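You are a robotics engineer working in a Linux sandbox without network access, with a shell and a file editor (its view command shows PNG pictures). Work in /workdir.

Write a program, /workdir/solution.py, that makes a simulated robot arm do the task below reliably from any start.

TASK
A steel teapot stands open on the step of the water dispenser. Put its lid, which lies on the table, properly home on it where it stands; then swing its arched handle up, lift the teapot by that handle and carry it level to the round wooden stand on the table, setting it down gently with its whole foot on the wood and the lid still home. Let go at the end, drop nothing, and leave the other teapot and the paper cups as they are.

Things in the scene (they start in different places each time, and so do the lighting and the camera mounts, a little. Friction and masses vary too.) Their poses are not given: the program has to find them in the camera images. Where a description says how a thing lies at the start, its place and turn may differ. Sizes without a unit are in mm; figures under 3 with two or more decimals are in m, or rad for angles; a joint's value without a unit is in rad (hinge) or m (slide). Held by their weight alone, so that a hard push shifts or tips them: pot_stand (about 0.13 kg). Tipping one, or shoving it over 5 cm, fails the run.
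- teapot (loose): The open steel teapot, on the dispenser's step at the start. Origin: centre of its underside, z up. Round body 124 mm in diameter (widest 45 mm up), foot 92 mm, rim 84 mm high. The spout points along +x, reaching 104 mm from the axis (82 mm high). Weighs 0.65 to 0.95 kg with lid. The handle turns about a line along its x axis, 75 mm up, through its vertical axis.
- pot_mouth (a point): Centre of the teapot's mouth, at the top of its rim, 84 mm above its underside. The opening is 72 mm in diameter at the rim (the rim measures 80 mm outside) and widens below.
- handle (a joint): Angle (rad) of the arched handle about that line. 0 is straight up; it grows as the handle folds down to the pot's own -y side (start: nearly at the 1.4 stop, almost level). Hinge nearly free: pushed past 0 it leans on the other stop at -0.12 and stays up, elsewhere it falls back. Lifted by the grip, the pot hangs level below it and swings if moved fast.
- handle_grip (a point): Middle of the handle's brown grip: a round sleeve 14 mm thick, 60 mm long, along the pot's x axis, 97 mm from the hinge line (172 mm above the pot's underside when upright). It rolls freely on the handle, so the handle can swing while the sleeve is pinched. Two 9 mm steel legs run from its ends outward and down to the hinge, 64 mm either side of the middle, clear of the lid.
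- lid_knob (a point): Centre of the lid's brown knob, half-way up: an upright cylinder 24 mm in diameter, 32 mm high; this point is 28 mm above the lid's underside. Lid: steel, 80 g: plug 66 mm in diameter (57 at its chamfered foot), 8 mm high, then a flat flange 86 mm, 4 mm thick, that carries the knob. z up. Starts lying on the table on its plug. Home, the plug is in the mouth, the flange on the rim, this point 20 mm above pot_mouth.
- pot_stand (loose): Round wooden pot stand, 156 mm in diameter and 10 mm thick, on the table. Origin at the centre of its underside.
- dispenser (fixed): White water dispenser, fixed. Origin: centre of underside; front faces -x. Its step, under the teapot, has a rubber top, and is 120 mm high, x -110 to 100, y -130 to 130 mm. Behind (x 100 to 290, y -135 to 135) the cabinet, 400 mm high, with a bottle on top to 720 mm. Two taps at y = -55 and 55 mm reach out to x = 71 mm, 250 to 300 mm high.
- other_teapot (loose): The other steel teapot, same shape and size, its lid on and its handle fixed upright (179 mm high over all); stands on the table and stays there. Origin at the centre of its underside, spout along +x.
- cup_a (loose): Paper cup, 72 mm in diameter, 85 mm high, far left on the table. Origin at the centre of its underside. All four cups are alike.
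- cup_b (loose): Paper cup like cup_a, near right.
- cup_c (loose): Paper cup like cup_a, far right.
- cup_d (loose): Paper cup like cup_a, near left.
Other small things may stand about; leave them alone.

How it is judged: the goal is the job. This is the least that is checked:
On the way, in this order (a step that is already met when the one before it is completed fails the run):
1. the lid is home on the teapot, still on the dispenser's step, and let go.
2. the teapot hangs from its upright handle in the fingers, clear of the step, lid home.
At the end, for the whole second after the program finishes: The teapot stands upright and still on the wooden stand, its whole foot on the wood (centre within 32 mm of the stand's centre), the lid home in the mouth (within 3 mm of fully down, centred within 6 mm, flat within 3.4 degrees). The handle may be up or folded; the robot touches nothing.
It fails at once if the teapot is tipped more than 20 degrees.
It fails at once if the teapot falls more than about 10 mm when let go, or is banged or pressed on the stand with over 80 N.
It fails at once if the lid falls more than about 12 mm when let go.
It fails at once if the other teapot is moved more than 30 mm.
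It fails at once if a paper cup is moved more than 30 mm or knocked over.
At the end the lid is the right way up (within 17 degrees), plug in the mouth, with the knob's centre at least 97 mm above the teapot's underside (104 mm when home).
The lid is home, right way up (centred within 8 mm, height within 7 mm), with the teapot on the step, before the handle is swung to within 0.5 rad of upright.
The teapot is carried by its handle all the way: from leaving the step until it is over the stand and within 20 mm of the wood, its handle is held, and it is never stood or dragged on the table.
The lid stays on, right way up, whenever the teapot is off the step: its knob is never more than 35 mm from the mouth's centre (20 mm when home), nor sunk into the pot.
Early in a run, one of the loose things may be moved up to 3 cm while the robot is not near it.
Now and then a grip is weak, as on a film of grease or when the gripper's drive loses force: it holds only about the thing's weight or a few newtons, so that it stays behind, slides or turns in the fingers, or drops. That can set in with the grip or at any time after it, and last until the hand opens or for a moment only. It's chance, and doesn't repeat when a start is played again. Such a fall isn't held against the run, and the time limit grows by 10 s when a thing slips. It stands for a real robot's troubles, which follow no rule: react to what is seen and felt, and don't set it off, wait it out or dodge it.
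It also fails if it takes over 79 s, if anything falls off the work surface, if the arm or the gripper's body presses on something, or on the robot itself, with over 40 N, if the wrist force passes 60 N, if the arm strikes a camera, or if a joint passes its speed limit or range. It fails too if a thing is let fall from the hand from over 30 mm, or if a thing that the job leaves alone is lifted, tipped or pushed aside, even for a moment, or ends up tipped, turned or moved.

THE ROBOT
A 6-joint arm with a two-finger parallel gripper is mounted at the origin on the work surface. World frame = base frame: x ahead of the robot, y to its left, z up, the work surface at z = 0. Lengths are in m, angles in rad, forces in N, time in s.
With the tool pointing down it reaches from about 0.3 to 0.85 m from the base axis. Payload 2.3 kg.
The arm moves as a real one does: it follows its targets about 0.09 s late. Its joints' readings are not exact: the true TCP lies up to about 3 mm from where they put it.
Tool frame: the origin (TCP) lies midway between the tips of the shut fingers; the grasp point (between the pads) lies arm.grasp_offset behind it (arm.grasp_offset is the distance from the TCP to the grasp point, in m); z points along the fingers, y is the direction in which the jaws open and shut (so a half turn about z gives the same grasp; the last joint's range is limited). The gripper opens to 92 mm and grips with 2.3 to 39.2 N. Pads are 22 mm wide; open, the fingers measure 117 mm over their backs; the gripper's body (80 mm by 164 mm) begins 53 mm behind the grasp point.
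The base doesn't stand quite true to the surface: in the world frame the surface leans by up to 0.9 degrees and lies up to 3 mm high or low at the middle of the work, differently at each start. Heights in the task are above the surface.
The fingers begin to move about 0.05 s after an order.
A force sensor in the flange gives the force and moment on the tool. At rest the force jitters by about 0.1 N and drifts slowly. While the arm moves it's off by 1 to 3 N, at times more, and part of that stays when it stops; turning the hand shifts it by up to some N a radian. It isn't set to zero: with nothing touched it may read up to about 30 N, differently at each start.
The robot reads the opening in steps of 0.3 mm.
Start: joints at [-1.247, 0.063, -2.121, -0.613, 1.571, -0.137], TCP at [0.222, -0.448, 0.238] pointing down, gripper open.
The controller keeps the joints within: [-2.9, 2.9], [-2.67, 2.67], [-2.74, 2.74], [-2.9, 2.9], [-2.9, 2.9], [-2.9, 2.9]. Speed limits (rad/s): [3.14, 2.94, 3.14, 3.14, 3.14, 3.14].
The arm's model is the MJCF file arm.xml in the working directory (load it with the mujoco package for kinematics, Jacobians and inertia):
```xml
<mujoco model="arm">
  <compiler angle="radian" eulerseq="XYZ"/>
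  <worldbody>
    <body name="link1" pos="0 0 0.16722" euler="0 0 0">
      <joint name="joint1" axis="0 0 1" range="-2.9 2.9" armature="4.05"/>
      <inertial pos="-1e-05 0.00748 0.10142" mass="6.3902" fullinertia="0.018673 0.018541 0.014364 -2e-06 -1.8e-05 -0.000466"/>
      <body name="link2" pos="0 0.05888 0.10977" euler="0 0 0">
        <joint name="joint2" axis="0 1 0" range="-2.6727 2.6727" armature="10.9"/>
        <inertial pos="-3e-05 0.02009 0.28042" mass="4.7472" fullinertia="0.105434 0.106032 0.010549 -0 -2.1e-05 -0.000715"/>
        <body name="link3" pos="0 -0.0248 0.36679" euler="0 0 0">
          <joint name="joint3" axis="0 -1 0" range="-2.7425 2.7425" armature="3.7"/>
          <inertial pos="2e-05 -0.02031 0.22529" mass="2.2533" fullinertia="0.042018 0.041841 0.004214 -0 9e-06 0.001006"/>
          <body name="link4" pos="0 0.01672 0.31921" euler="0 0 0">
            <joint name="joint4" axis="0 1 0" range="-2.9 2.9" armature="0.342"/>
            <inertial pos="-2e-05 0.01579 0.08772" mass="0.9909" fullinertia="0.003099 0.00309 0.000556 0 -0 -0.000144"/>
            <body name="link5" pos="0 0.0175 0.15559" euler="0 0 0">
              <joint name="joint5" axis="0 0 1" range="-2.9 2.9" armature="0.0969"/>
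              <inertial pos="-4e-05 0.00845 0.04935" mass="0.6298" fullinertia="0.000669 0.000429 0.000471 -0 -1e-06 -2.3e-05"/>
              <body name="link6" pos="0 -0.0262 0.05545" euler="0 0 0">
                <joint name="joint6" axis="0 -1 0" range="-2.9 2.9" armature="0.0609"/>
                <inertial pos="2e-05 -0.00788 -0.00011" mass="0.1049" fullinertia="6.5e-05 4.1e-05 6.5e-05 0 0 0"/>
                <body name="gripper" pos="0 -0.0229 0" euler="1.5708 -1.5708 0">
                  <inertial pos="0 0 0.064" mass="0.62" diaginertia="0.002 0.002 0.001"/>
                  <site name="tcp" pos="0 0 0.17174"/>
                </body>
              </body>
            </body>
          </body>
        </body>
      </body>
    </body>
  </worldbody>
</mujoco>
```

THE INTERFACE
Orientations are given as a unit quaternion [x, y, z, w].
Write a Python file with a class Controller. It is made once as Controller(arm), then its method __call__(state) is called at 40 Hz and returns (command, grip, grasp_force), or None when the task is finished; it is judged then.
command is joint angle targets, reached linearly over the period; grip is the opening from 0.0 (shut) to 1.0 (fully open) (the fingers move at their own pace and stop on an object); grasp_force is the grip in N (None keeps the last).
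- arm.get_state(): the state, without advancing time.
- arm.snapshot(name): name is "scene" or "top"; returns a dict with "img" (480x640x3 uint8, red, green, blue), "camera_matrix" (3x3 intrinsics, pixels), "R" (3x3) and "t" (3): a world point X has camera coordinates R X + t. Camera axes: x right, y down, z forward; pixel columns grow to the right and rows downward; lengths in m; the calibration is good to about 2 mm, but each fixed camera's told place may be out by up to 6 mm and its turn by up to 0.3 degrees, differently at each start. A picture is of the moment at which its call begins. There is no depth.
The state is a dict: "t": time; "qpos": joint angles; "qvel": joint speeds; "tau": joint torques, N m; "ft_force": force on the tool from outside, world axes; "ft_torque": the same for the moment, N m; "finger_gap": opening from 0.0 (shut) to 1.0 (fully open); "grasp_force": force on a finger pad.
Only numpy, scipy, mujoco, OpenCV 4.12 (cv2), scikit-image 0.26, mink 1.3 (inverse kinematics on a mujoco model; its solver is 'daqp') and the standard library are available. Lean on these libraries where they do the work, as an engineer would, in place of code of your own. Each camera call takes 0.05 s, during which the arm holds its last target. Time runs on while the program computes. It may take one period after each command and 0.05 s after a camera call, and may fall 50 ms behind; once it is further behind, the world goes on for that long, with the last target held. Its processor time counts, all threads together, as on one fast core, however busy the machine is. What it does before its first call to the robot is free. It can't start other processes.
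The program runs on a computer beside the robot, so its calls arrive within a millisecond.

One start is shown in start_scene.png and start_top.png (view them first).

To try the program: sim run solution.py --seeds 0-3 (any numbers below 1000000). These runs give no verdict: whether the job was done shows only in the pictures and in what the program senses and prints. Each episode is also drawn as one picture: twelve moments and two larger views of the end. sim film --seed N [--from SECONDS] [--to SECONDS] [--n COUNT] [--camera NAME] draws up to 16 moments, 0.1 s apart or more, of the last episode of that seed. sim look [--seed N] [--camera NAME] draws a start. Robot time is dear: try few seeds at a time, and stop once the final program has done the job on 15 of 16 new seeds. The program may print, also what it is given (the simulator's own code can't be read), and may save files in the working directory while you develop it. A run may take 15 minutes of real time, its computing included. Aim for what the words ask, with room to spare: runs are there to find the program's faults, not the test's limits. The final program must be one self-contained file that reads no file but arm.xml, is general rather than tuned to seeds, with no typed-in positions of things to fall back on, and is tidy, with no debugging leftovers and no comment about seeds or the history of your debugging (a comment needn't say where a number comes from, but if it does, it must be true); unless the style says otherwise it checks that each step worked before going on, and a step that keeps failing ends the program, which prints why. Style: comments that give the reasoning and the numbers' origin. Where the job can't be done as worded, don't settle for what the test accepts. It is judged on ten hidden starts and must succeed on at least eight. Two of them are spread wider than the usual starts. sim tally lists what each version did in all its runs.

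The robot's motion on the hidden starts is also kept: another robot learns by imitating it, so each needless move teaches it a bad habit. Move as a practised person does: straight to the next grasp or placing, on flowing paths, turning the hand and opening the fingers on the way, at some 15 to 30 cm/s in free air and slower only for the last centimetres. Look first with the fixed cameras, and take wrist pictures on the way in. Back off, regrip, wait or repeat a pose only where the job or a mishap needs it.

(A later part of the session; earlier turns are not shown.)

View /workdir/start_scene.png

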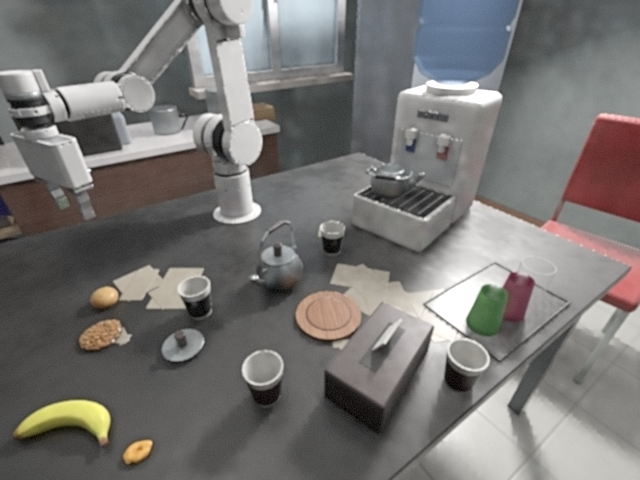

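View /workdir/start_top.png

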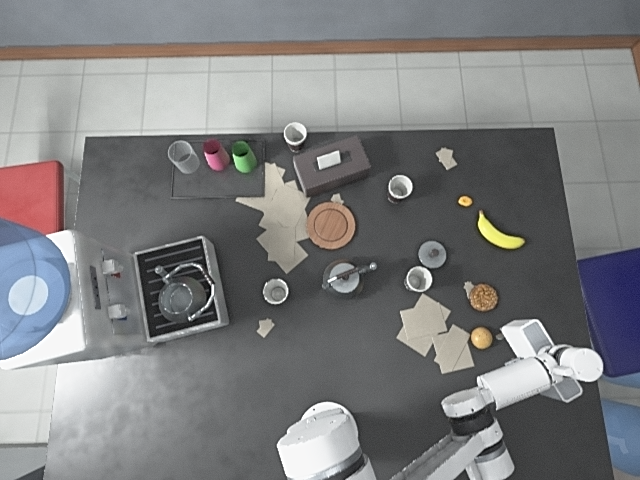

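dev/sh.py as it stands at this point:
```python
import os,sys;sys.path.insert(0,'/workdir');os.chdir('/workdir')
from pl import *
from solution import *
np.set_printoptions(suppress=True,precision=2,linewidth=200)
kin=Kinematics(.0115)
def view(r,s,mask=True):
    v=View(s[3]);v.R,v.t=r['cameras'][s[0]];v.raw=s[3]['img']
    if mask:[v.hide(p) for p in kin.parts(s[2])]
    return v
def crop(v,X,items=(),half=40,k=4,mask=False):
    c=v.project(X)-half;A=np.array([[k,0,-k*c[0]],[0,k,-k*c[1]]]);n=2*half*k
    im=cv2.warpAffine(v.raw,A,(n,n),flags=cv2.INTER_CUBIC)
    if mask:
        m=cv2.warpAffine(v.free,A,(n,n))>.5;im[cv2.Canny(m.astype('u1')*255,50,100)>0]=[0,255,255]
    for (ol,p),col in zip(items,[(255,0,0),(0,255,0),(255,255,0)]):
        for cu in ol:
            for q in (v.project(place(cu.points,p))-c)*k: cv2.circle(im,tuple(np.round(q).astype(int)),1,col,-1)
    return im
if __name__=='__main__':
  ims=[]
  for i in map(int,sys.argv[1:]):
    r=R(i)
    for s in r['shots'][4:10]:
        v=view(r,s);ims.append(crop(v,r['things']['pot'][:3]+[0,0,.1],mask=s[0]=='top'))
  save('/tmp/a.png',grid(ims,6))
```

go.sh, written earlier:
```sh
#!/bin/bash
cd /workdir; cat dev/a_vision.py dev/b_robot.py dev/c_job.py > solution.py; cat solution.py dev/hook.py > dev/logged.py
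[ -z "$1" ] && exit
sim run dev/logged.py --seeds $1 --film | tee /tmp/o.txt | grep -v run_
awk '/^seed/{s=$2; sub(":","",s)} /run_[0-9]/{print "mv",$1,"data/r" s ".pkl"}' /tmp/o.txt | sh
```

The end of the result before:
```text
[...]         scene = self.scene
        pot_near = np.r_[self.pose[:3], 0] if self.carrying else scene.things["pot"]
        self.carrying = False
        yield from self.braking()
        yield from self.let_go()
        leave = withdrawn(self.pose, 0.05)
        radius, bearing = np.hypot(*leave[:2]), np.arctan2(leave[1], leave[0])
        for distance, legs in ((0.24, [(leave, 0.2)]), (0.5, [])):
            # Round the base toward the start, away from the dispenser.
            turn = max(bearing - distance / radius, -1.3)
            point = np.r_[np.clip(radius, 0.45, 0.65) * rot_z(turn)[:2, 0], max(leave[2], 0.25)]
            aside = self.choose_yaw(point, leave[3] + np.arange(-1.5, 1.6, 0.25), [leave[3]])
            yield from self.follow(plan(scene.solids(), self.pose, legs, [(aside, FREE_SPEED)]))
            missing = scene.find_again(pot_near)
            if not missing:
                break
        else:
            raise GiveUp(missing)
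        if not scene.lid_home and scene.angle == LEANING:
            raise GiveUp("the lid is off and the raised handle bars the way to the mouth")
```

```bash
cd /workdir; dev/go.sh 65; dev/go.sh 48; dev/go.sh 25; cd dev; python e9.py 65 48 25; cat e9.py
```

```text
seed 65: ran (17.07 s, 0.53 s of it while the program computed)
  peaks (forces smoothed over 0.04 s; joint_speed as a share of its limit): {'wrist_N': 7.87, 'joint_speed': 0.44}
  printed:
seed 65 drawn, picture: /workdir/pics/film_101_65.png
1 run
seed 48: ran (17.2 s, 0.53 s of it while the program computed)
  peaks (forces smoothed over 0.04 s; joint_speed as a share of its limit): {'wrist_N': 7.91, 'joint_speed': 0.35}
  printed:
seed 48 drawn, picture: /workdir/pics/film_102_48.png
1 run
seed 25: ran (18.92 s, 0.59 s of it while the program computed)
  peaks (forces smoothed over 0.04 s; joint_speed as a share of its limit): {'wrist_N': 9.0, 'joint_speed': 0.49}
  printed:
seed 25 drawn, picture: /workdir/pics/film_103_25.png
1 run
65 seat dz 0.5 F [-1.55 -1.86  7.  ] n 54 bias [-1.42  2.21] down dz 1.7 end off [-1.5   4.12] yaws [-1.1  -1.24 -0.66 -0.66] lean 0.1 q6 1.65
48 seat dz 1.0 F [-1.28 -0.1   6.67] n 53 bias [ 1.17 -0.37] down dz 0.8 end off [-0.37 -4.88] yaws [-1.1  -1.01 -1.55 -1.55] lean 0.0 q6 1.96
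25 seat dz 1.4 F [-1.19 -0.31  5.34] n 52 bias [-4.26 -3.2 ] down dz 0.4 end off [-6.75  0.19] yaws [-0.6  -0.79  0.45  0.45] lean 0.0 q6 1.40
from sh import *
# per-run summary and a sheet of: seated lid (top), end (scene)
ims=[]
for i in map(int,sys.argv[1:]):
    r=R(i);log=r['log'];g=lambda tag:[l for l in log if l[1]==tag]
    try:
        ll=g('lower_lid');pot=ll[-1][7]['pot'];dz=ll[-1][3][2]-pot[2]-HOME_Z-KNOB_GRASP;f=ll[-1][0]['ft_force']-ll[2][0]['ft_force']
        c=g('carry');st=c[-1][7]['stand'];q=np.array([l[0]['qpos'] for l in log]);yaw=[x[-1][2][3] for x in(g('fetch_lid'),ll,g('swing_and_lift'),c)]
        print(i,'seat dz %.1f'%(dz*1e3),'F',f,'n',len(ll),'bias',r['bias'][:2]*1e3,'down dz %.1f'%((c[-1][3][2]-st[2]-.180)*1e3),'end off',(r['things']['pot']-st)[:2]*1e3,'yaws',np.array(yaw),'lean %.1f'%c[0][2][4],'q6 %.2f'%abs(q[:,5]).max())
    except Exception as e: print(i,'incomplete',e)
    s=[s for s in r['shots'] if s[1]=='move_teapot' and s[0]=='top']
    if s: v=view(r,s[-1]);ims.append(crop(v,pot[:3]+[0,0,.09],[(POT_LID[:1],pot)],half=30))
    else: ims.append(np.zeros((240,240,3),'u1'))
    s=[s for s in r['shots'] if s[0]=='scene'][-1];im=crop(view(r,s),r['things']['stand'][:3]+[0,0,.08],half=60,k=2);cv2.putText(im,str(i),(3,20),0,.7,(255,255,0),2);ims.append(im)
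save('/tmp/a.png',grid(ims,8))
```

View /workdir/pics/film_101_65.png

View /tmp/a.png

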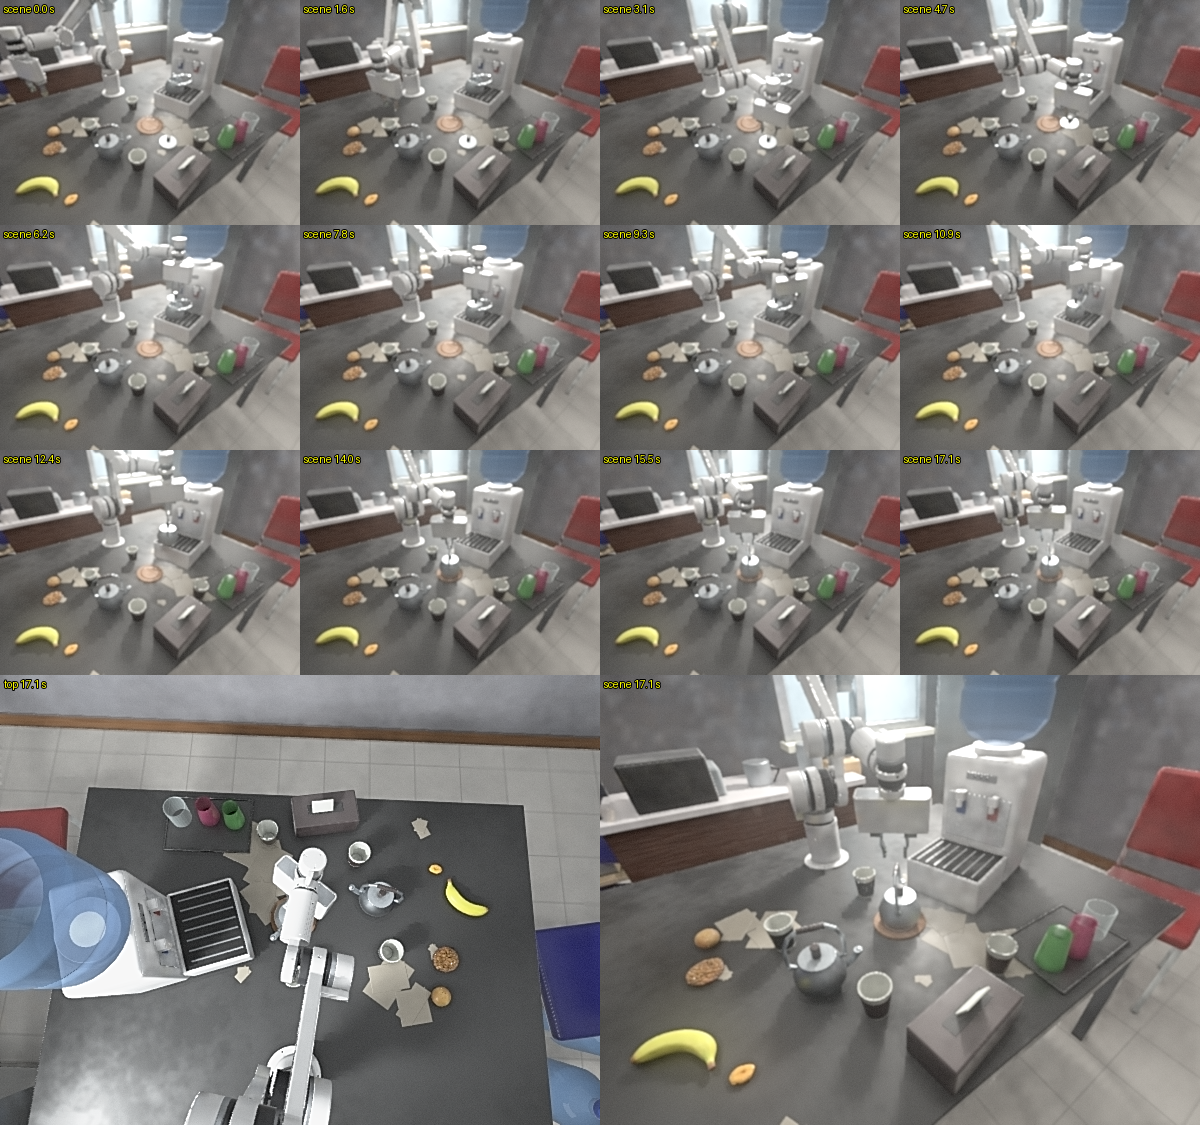

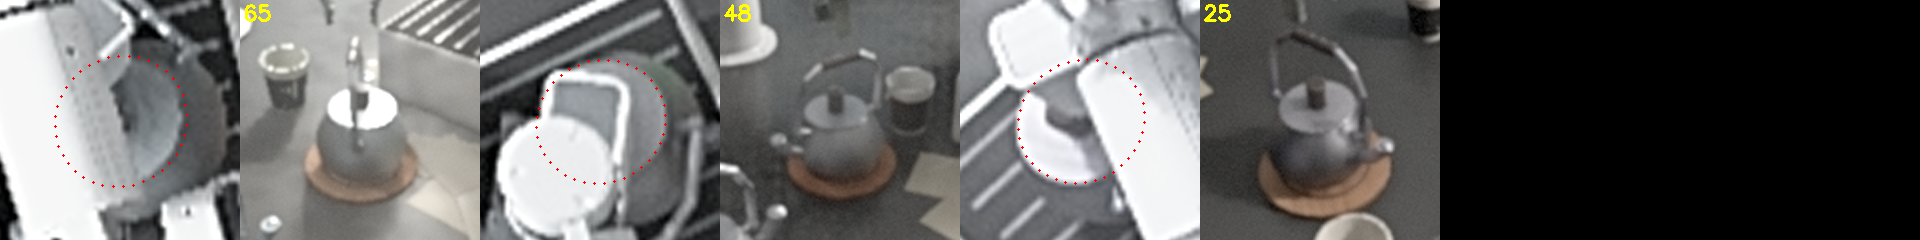

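```bash
cd /workdir; dev/go.sh 28; dev/go.sh 62; dev/go.sh 42; dev/go.sh 70; cd dev; python e9.py 28 62 42 70; cp /tmp/a.png /tmp/b.png; python - <<E
from sh import *
for i in (65,48,25,28,62,42,70):
    r=R(i);c=[l for l in r['log'] if l[1]=='swing_and_lift'];print(i,c[0][2][3:], r['things']['pot'][3]-r['things']['step'][3])
E
python pl.py 65 48 28 62
```

```text
seed 28: ran (19.51 s, 0.61 s of it while the program computed)
  peaks (forces smoothed over 0.04 s; joint_speed as a share of its limit): {'wrist_N': 9.88, 'joint_speed': 0.66}
  printed:
seed 28 drawn, picture: /workdir/pics/film_104_28.png
1 run
seed 62: ran (18.98 s, 0.58 s of it while the program computed)
  peaks (forces smoothed over 0.04 s; joint_speed as a share of its limit): {'wrist_N': 7.77, 'joint_speed': 0.89}
  printed:
seed 62 drawn, picture: /workdir/pics/film_105_62.png
1 run
seed 42: ran (18.79 s, 0.57 s of it while the program computed)
  peaks (forces smoothed over 0.04 s; joint_speed as a share of its limit): {'wrist_N': 9.5, 'joint_speed': 0.49}
  printed:
seed 42 drawn, picture: /workdir/pics/film_106_42.png
1 run
seed 70: ran (21.01 s, 0.46 s of it while the program computed)
  peaks (forces smoothed over 0.04 s; joint_speed as a share of its limit): {'wrist_N': 7.45, 'joint_speed': 0.51}
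  printed:
seed 70 drawn, picture: /workdir/pics/film_107_70.png
1 run
28 seat dz 1.6 F [-1.17 -1.07  6.38] n 51 bias [-6.02  4.94] down dz 2.8 end off [-1.5   5.25] yaws [-1.9  -1.08 -1.55 -1.55] lean 0.6 q6 2.39
62 seat dz -0.3 F [-0.99 -2.44  6.73] n 56 bias [-3.43  0.03] down dz 4.7 end off [-4.13  1.87] yaws [-1.2  -1.2  -1.54 -1.54] lean 0.6 q6 2.05
42 seat dz 1.6 F [-0.55 -0.02  5.65] n 50 bias [-0.24  4.79] down dz 0.6 end off [-3.38 -1.88] yaws [-0.8  -1.34 -0.1   1.1 ] lean 0.0 q6 1.88
70 seat dz -0.1 F [-0.99 -0.59  5.47] n 55 bias [-1.33  6.51] down dz 1.8 end off [-0.75  4.88] yaws [-1.7  -1.04  0.98  0.98] lean 0.3 q6 1.82
Traceback (most recent call last):
  File "<stdin>", line 1, in <module>
  File "/workdir/dev/sh.py", line 2, in <module>
    from pl import *
ModuleNotFoundError: No module named 'pl'
```

```bash
cd /workdir/dev; cat > e20.py <<E
from sh import *
for i in map(int,sys.argv[1:]):
    r=R(i);c=[l for l in r['log'] if l[1]=='swing_and_lift'];print(i,c[0][2][3:], c[0][7]['pot'][3]-r['things']['step'][3])
    qv=np.array([l[0]['qvel'] for l in r['log']]);k=np.unravel_index(np.abs(qv).argmax(),qv.shape);print('  max qvel',qv[k],k[1],r['log'][k[0]][1],r['log'][k[0]][0]['t'],r['log'][k[0]][0]['qpos'])
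E
python e20.py 65 48 25 28 62 42 70; python pl.py 65 28 62
```

View /workdir/pics/film_105_62.png

View /tmp/b.png

```text
65 [-0.66  0.15 -0.2 ] 0.5850444078461245
  max qvel -1.3783989095982283 5 move_teapot 8.575 [ 0.39  0.09 -2.   -0.57  1.67  1.37]
48 [-1.55  0.   -0.2 ] 2.6056048976068045
  max qvel 1.0861425501318511 5 move_teapot 8.2167 [ 0.39  0.24 -1.81 -0.48  1.65  1.63]
25 [ 0.45  0.   -0.  ] -1.902584612632515
  max qvel -1.5427499560766769 5 move_teapot 8.85 [ 0.53  0.4  -1.57 -0.4   1.57  0.57]
28 [-1.55  0.6  -0.  ] 2.6681048976068045
  max qvel -2.0675552873981733 3 move_teapot 8.5167 [ 0.7   0.19 -2.06 -0.88  1.49  1.94]
62 [-1.54  0.6  -0.2 ] 2.810324652726464
  max qvel -2.7825956503549096 3 move_teapot 8.7583 [ 0.55  0.32 -2.22 -1.38  1.54  1.94]
42 [-0.1  0.  -0. ] 4.389764162965783
  max qvel -1.5431381185817743 5 move_teapot 8.9 [ 0.42  0.11 -1.95 -0.49  1.57  0.85]
70 [ 0.98  0.3  -0.  ] -1.1193951023931952
  max qvel -1.5980509733852803 5 move_teapot 9.8167 [ 0.58  0.35 -1.75 -0.56  1.78  0.16]
```

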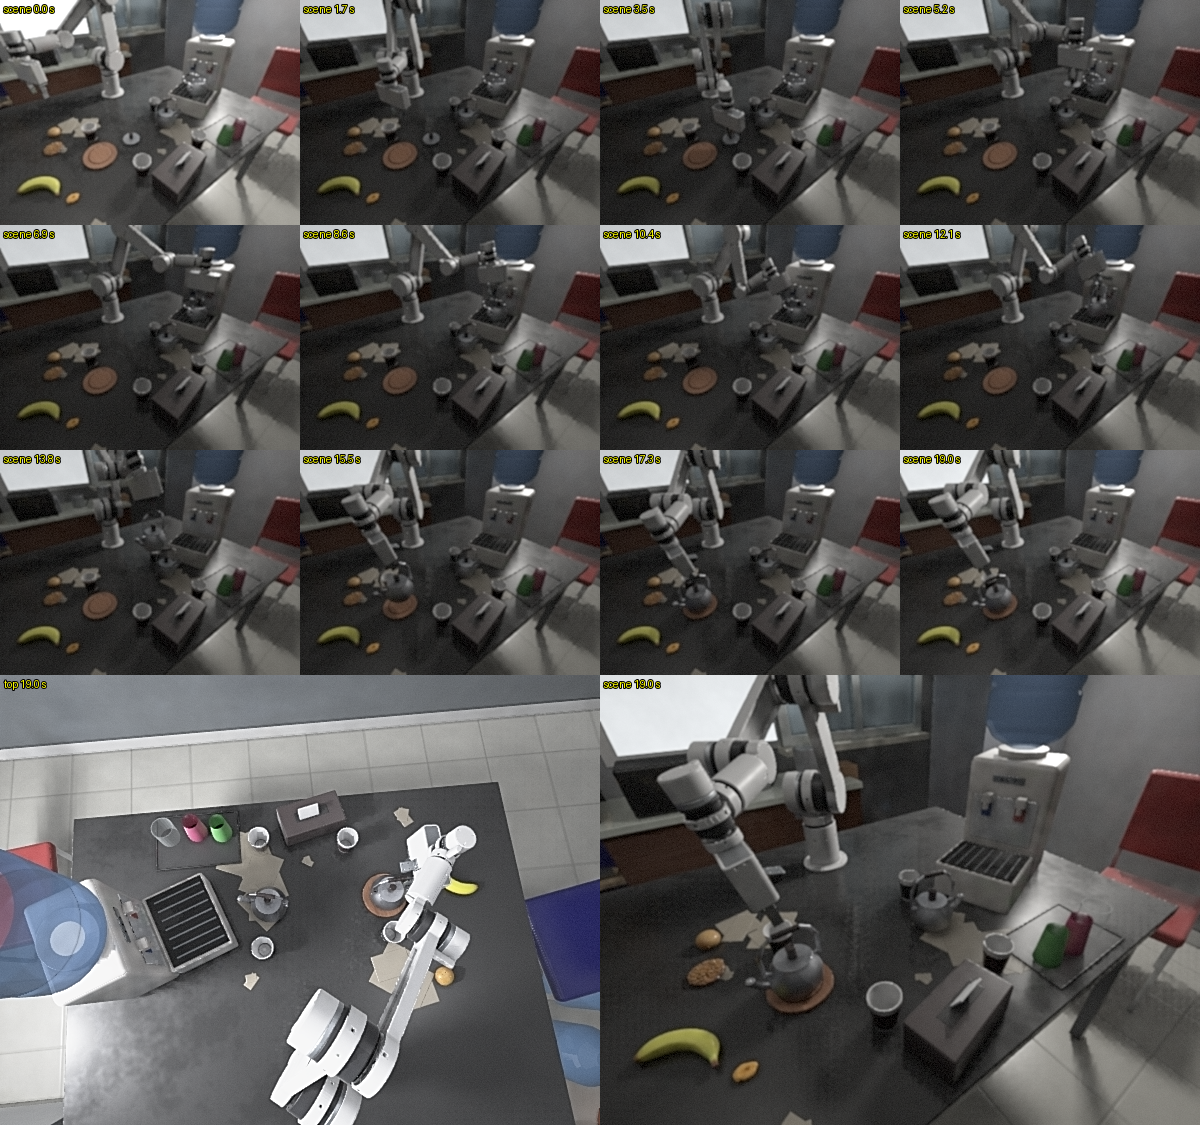

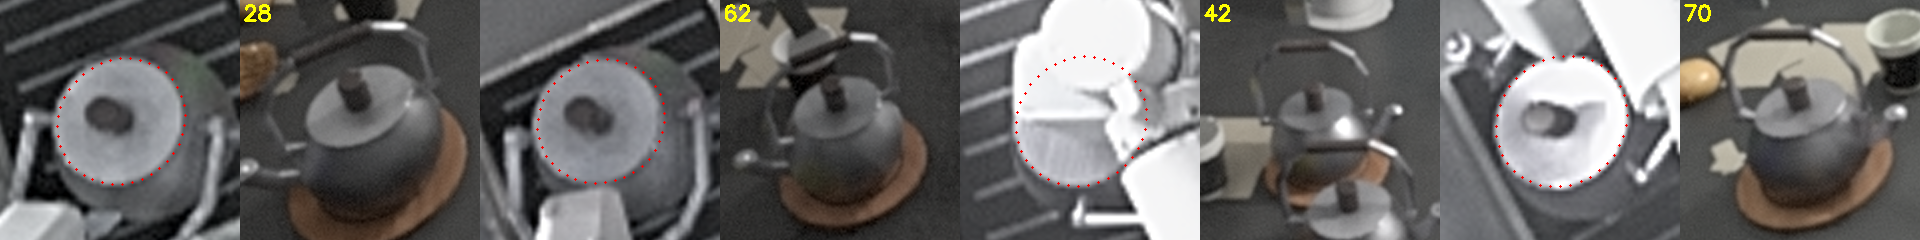

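View /tmp/a.png

```bash
cd /workdir/dev; cat rep.py; cat hook.py; cat stress.py; python -m pyflakes ../solution.py; awk 'length>100{print FNR": "length}' ../solution.py
```

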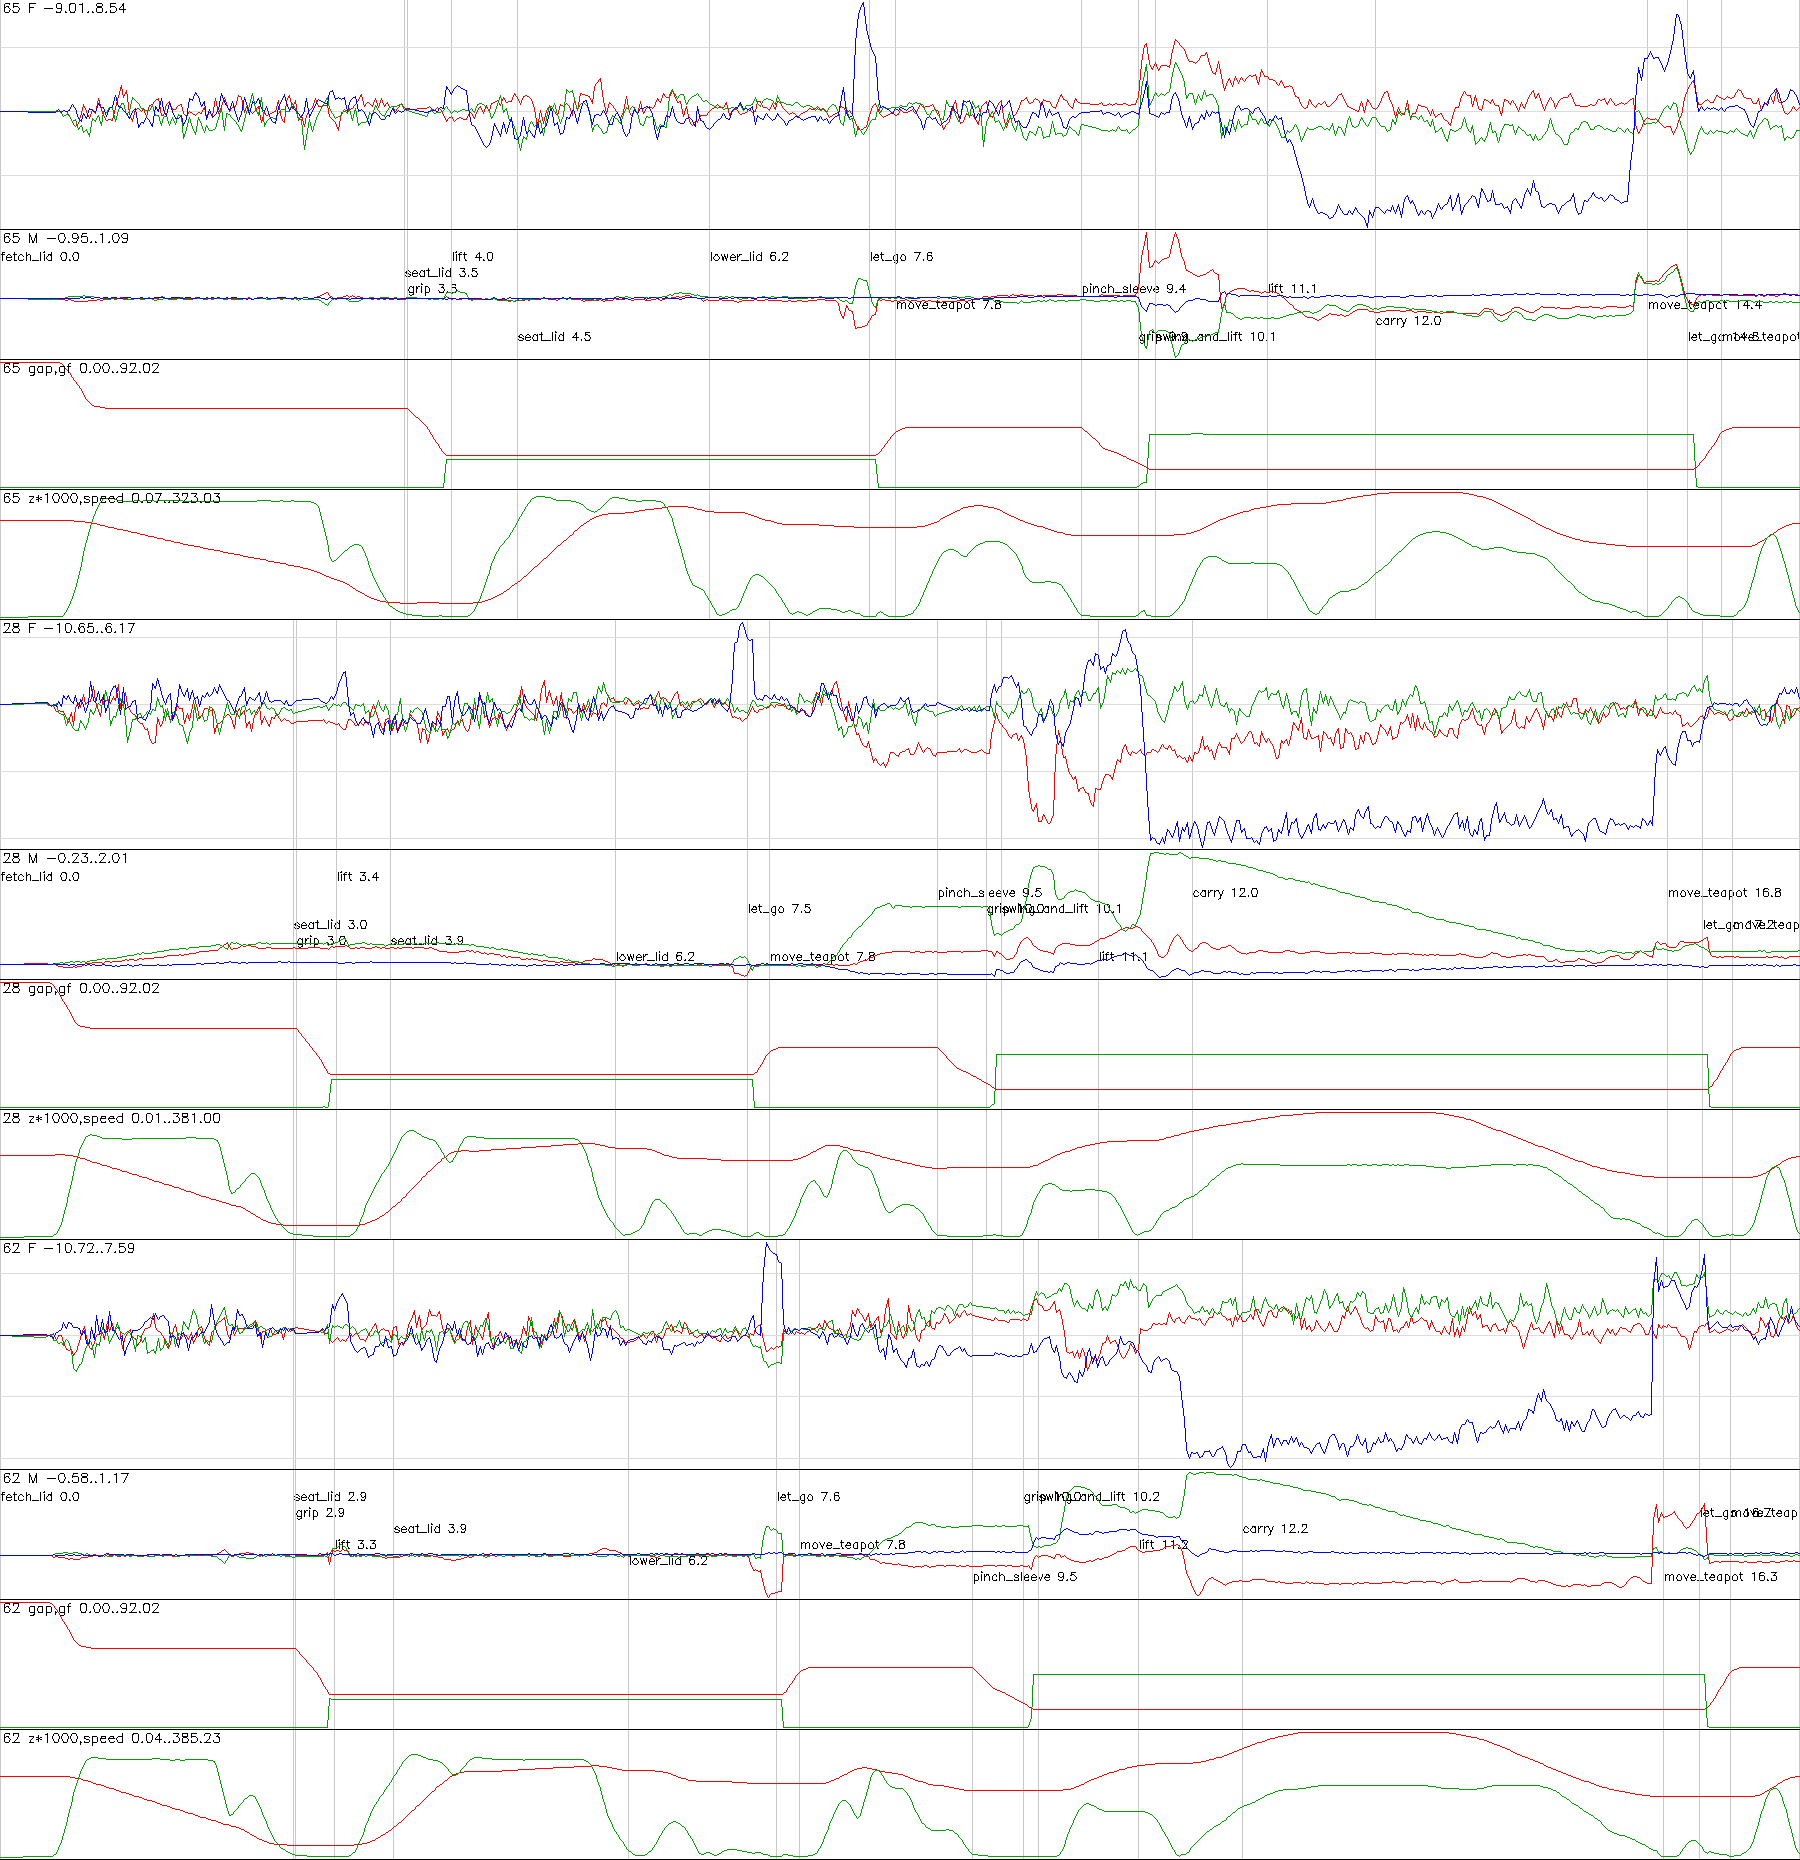

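```text
class F:
    def __init__(s,fn): s.fn=fn; s.s=open(fn).read()
    def r(s,a,b):
        assert s.s.count(a)==1,(s.s.count(a),a); s.s=s.s.replace(a,b)
    def between(s,a,b,new):
        i=s.s.index(a); j=s.s.index(b,i); s.s=s.s[:i]+new+s.s[j:]
    def save(s): open(s.fn,'w').write(s.s)

import pickle as _pk, time as _tm
_Base = Controller
_MISS=eval(open('/workdir/dev/miss.txt').read())
_FAULT=eval(open('/workdir/dev/fault.txt').read())
class _Arm:
    def __init__(s, arm, c): s.a=arm; s.c=c; s.grasp_offset=arm.grasp_offset
    def get_state(s): return s.a.get_state()
    def snapshot(s, n):
        st=s.a.get_state(); x=s.a.snapshot(n); s.c._shots.append((n,s.c._where(),st,x)); return x
class Controller(_Base):
    def __init__(s, arm):
        s._shots=[]; s._log=[]; s._fn='/workdir/data/run_%d.pkl'%_tm.time_ns(); print(s._fn); s._th=[]
        super().__init__(_Arm(arm,s))
    def aim_lid(s):
        p=super().aim_lid()
        if _MISS and not hasattr(s,'_m'): s._m=1; p=moved(p,_MISS)
        return p
    def _where(s):
        if hasattr(s,'tag'): return s.tag
        g=s.job; out=[]
        while g is not None and hasattr(g,'gi_code') and not g.gi_running:
            out.append(g.gi_code.co_name); g=g.gi_yieldfrom
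        if not out:
            import sys; f=sys._getframe(2)
            while f.f_code.co_name!='__call__': out.insert(0,f.f_code.co_name); f=f.f_back
        return '/'.join([o for o in out if o not in('run','follow','hold','look','snapshot','wait')][-1:])
    def _save(s):
        _pk.dump(dict(shots=s._shots,log=s._log,things=s.scene.things,cameras=s.scene.cameras,table=s.scene.table,bias=s.bias),open(s._fn,'wb'))
    def __call__(s, st):
        t=_tm.process_time()
        try: r=super().__call__(st)
        except Exception:
            s._save(); raise
        s._log.append((st,s._where(),s.pose.copy(),s.kinematics.frame(st['qpos'])[0],s.opening,s.squeeze,_tm.process_time()-t,{k:v.copy() for k,v in s.scene.things.items()}))
        if r is None: s._save()
        elif _FAULT:
            w,delay,dur,force,skip=_FAULT
            if s._log[-1][1]==w and s.held and (s.held is SLEEVE)==skip and not hasattr(s,'_t0'): s._t0=st['t']+delay
            if hasattr(s,'_t0') and s._t0<=st['t']<s._t0+dur:
                if s.held is None: s._t0=-99
                else: r=(r[0],r[1],force) if force else (r[0],0.33,r[2])
        return r
from sh import *
import time
q0=L(0)['state']['qpos'];rng=np.random.default_rng(int(sys.argv[1]));U=rng.uniform
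class A: grasp_offset=.0115
bad=0;N=0;T=[];T2=[]
class AA:
    grasp_offset=.0115
    def __init__(s,d):s.d=d
    def get_state(s):return s.d['state']
    def snapshot(s,n):return s.d[n][0]
REAL=[i for i in range(200) if os.path.exists(f'data/s{i}.pkl')] if sys.argv[1]=='99' else None
while N<(len(REAL) if REAL else 120):
    step=np.array([U(.33,.6),U(.24,.52),0,U(1.3,2.7)])
    pot=np.r_[place((U(-.05,.02),U(-.07,.07),.12),step),step[3]+np.radians(U(190,350))]
    th={'step':step,'pot':pot};rad={'stand':.078,'lid':.043,'other':.075}
    for k,c in enumerate([(.44,.13),(.38,-.3),(.73,.13),(.73,-.22)]): th[f'cup {k}']=np.array([c[0]+U(-.06,.06),c[1]+U(-.06,.06),0,0]);rad[f'cup {k}']=.036
    for k in('stand','lid','other'): th[k]=np.array([U(.34,.72),U(-.4,.25),0,0])
    ks=list(rad)
    if any(np.linalg.norm(th[a][:2]-th[b][:2])<rad[a]+rad[b]+.015 for a,b in itertools.combinations(ks,2)):continue
    def sd(p):
        l=(p[:2]-step[:2])@rot_z(step[3])[:2,:2];return np.linalg.norm((abs(l-[.095,0])-[.2,.135]).clip(0))
    if any(sd(th[k])<rad[k]+.02 for k in ks):continue
    N+=1;c=Controller(A());s=c.scene;s.things=th;s.box=None;c.kinematics.ordered.update(q0)
    if REAL: s.arm=AA(L(REAL[N-1]));s.things={};s.survey();th=s.things;step=th['step'];pot=th['pot']
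    p,Rt=kin.frame(q0);c.pose=np.r_[p,np.arctan2(Rt[1,0],Rt[0,0]),0,0]
    out={};Q=[q0]
    def go(n,path,load=(),wp=True):
        out[n]=clearance(s.solids(wp),path,load).min()*1e3
        for p in path:Q.append(c.kinematics.solve(p))
        c.pose=path[-1]
    try:
        t=time.time();pa=c.path_to_lid(c.pose);T.append(time.time()-t);go('pick',pa)
        seat=c.seat_pose();hover=moved(seat,HOVER*UP)
        go('lid',plan(s.solids(),c.pose,[(moved(c.pose,.04*UP),.15)],[(moved(hover,.015*UP),.3),(hover,.12)],HELD_LID))
        go('seat',trajectory(c.pose,[(seat,.08)]),wp=False);t=time.time();arc=c.swing_poses();T2.append(time.time()-t);out['arc']=clearance(s.solids(False,True),arc).min()*1e3
        go('toh',plan(s.solids(False,True),c.pose,[(moved(c.pose,.045*UP),.15)],[(withdrawn(arc[0],.045),.22),(arc[0],.1)],speed=.22),wp=False)
        go('swing',trajectory(arc[0],[(p,.14) for p in arc[1:]]),wp=False)
        path,down=c.path_to_stand(arc[-1]);load=POT@rot_z(pot[3]-arc[0,3]).T-grip_point(0)
        go('carry',path,wp=False);out['load']=clearance(s.solids(False),path[32:],load).min()*1e3
        Q=np.array(Q);v=abs(np.diff(Q,axis=0)).max()*40
        if REAL and np.linalg.norm(arc[0,4:])>.5: print('  seed',REAL[N-1],'tilt',arc[0,3:],'arc %.0f'%out['arc'],'down',down[3:])
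        if min(out.values())<5 or v>2.7 or abs(Q[:,5]).max()>2.85: print(REAL[N-1] if REAL else N,{k:round(float(x)) for k,x in out.items() if x<5},'v %.1f q6 %.2f'%(v,abs(Q[:,5]).max()),'potx %.0f'%(((pot-step)[:2]@rot_z(step[3])[:2,0])*1e3-5),'lid-other %.0f stand-other %.0f lid-step %.0f'%tuple(1e3*x for x in(np.linalg.norm((th['lid']-th['other'])[:2]),np.linalg.norm((th['stand']-th['other'])[:2]),sd(th['lid']))))
    except Exception as e: print(REAL[N-1] if REAL else N,'FAIL',repr(e),list(out),step,pot,th['lid'],th['stand'])
print(np.percentile(T,[50,90,100]),np.percentile(T2,[50,100]))
169: 103
302: 104
308: 102
363: 102
398: 101
473: 102
553: 102
568: 104
701: 102
707: 104
958: 104
1021: 101
1049: 110
1060: 106
1129: 101
1162: 106
1172: 103
1201: 102
```

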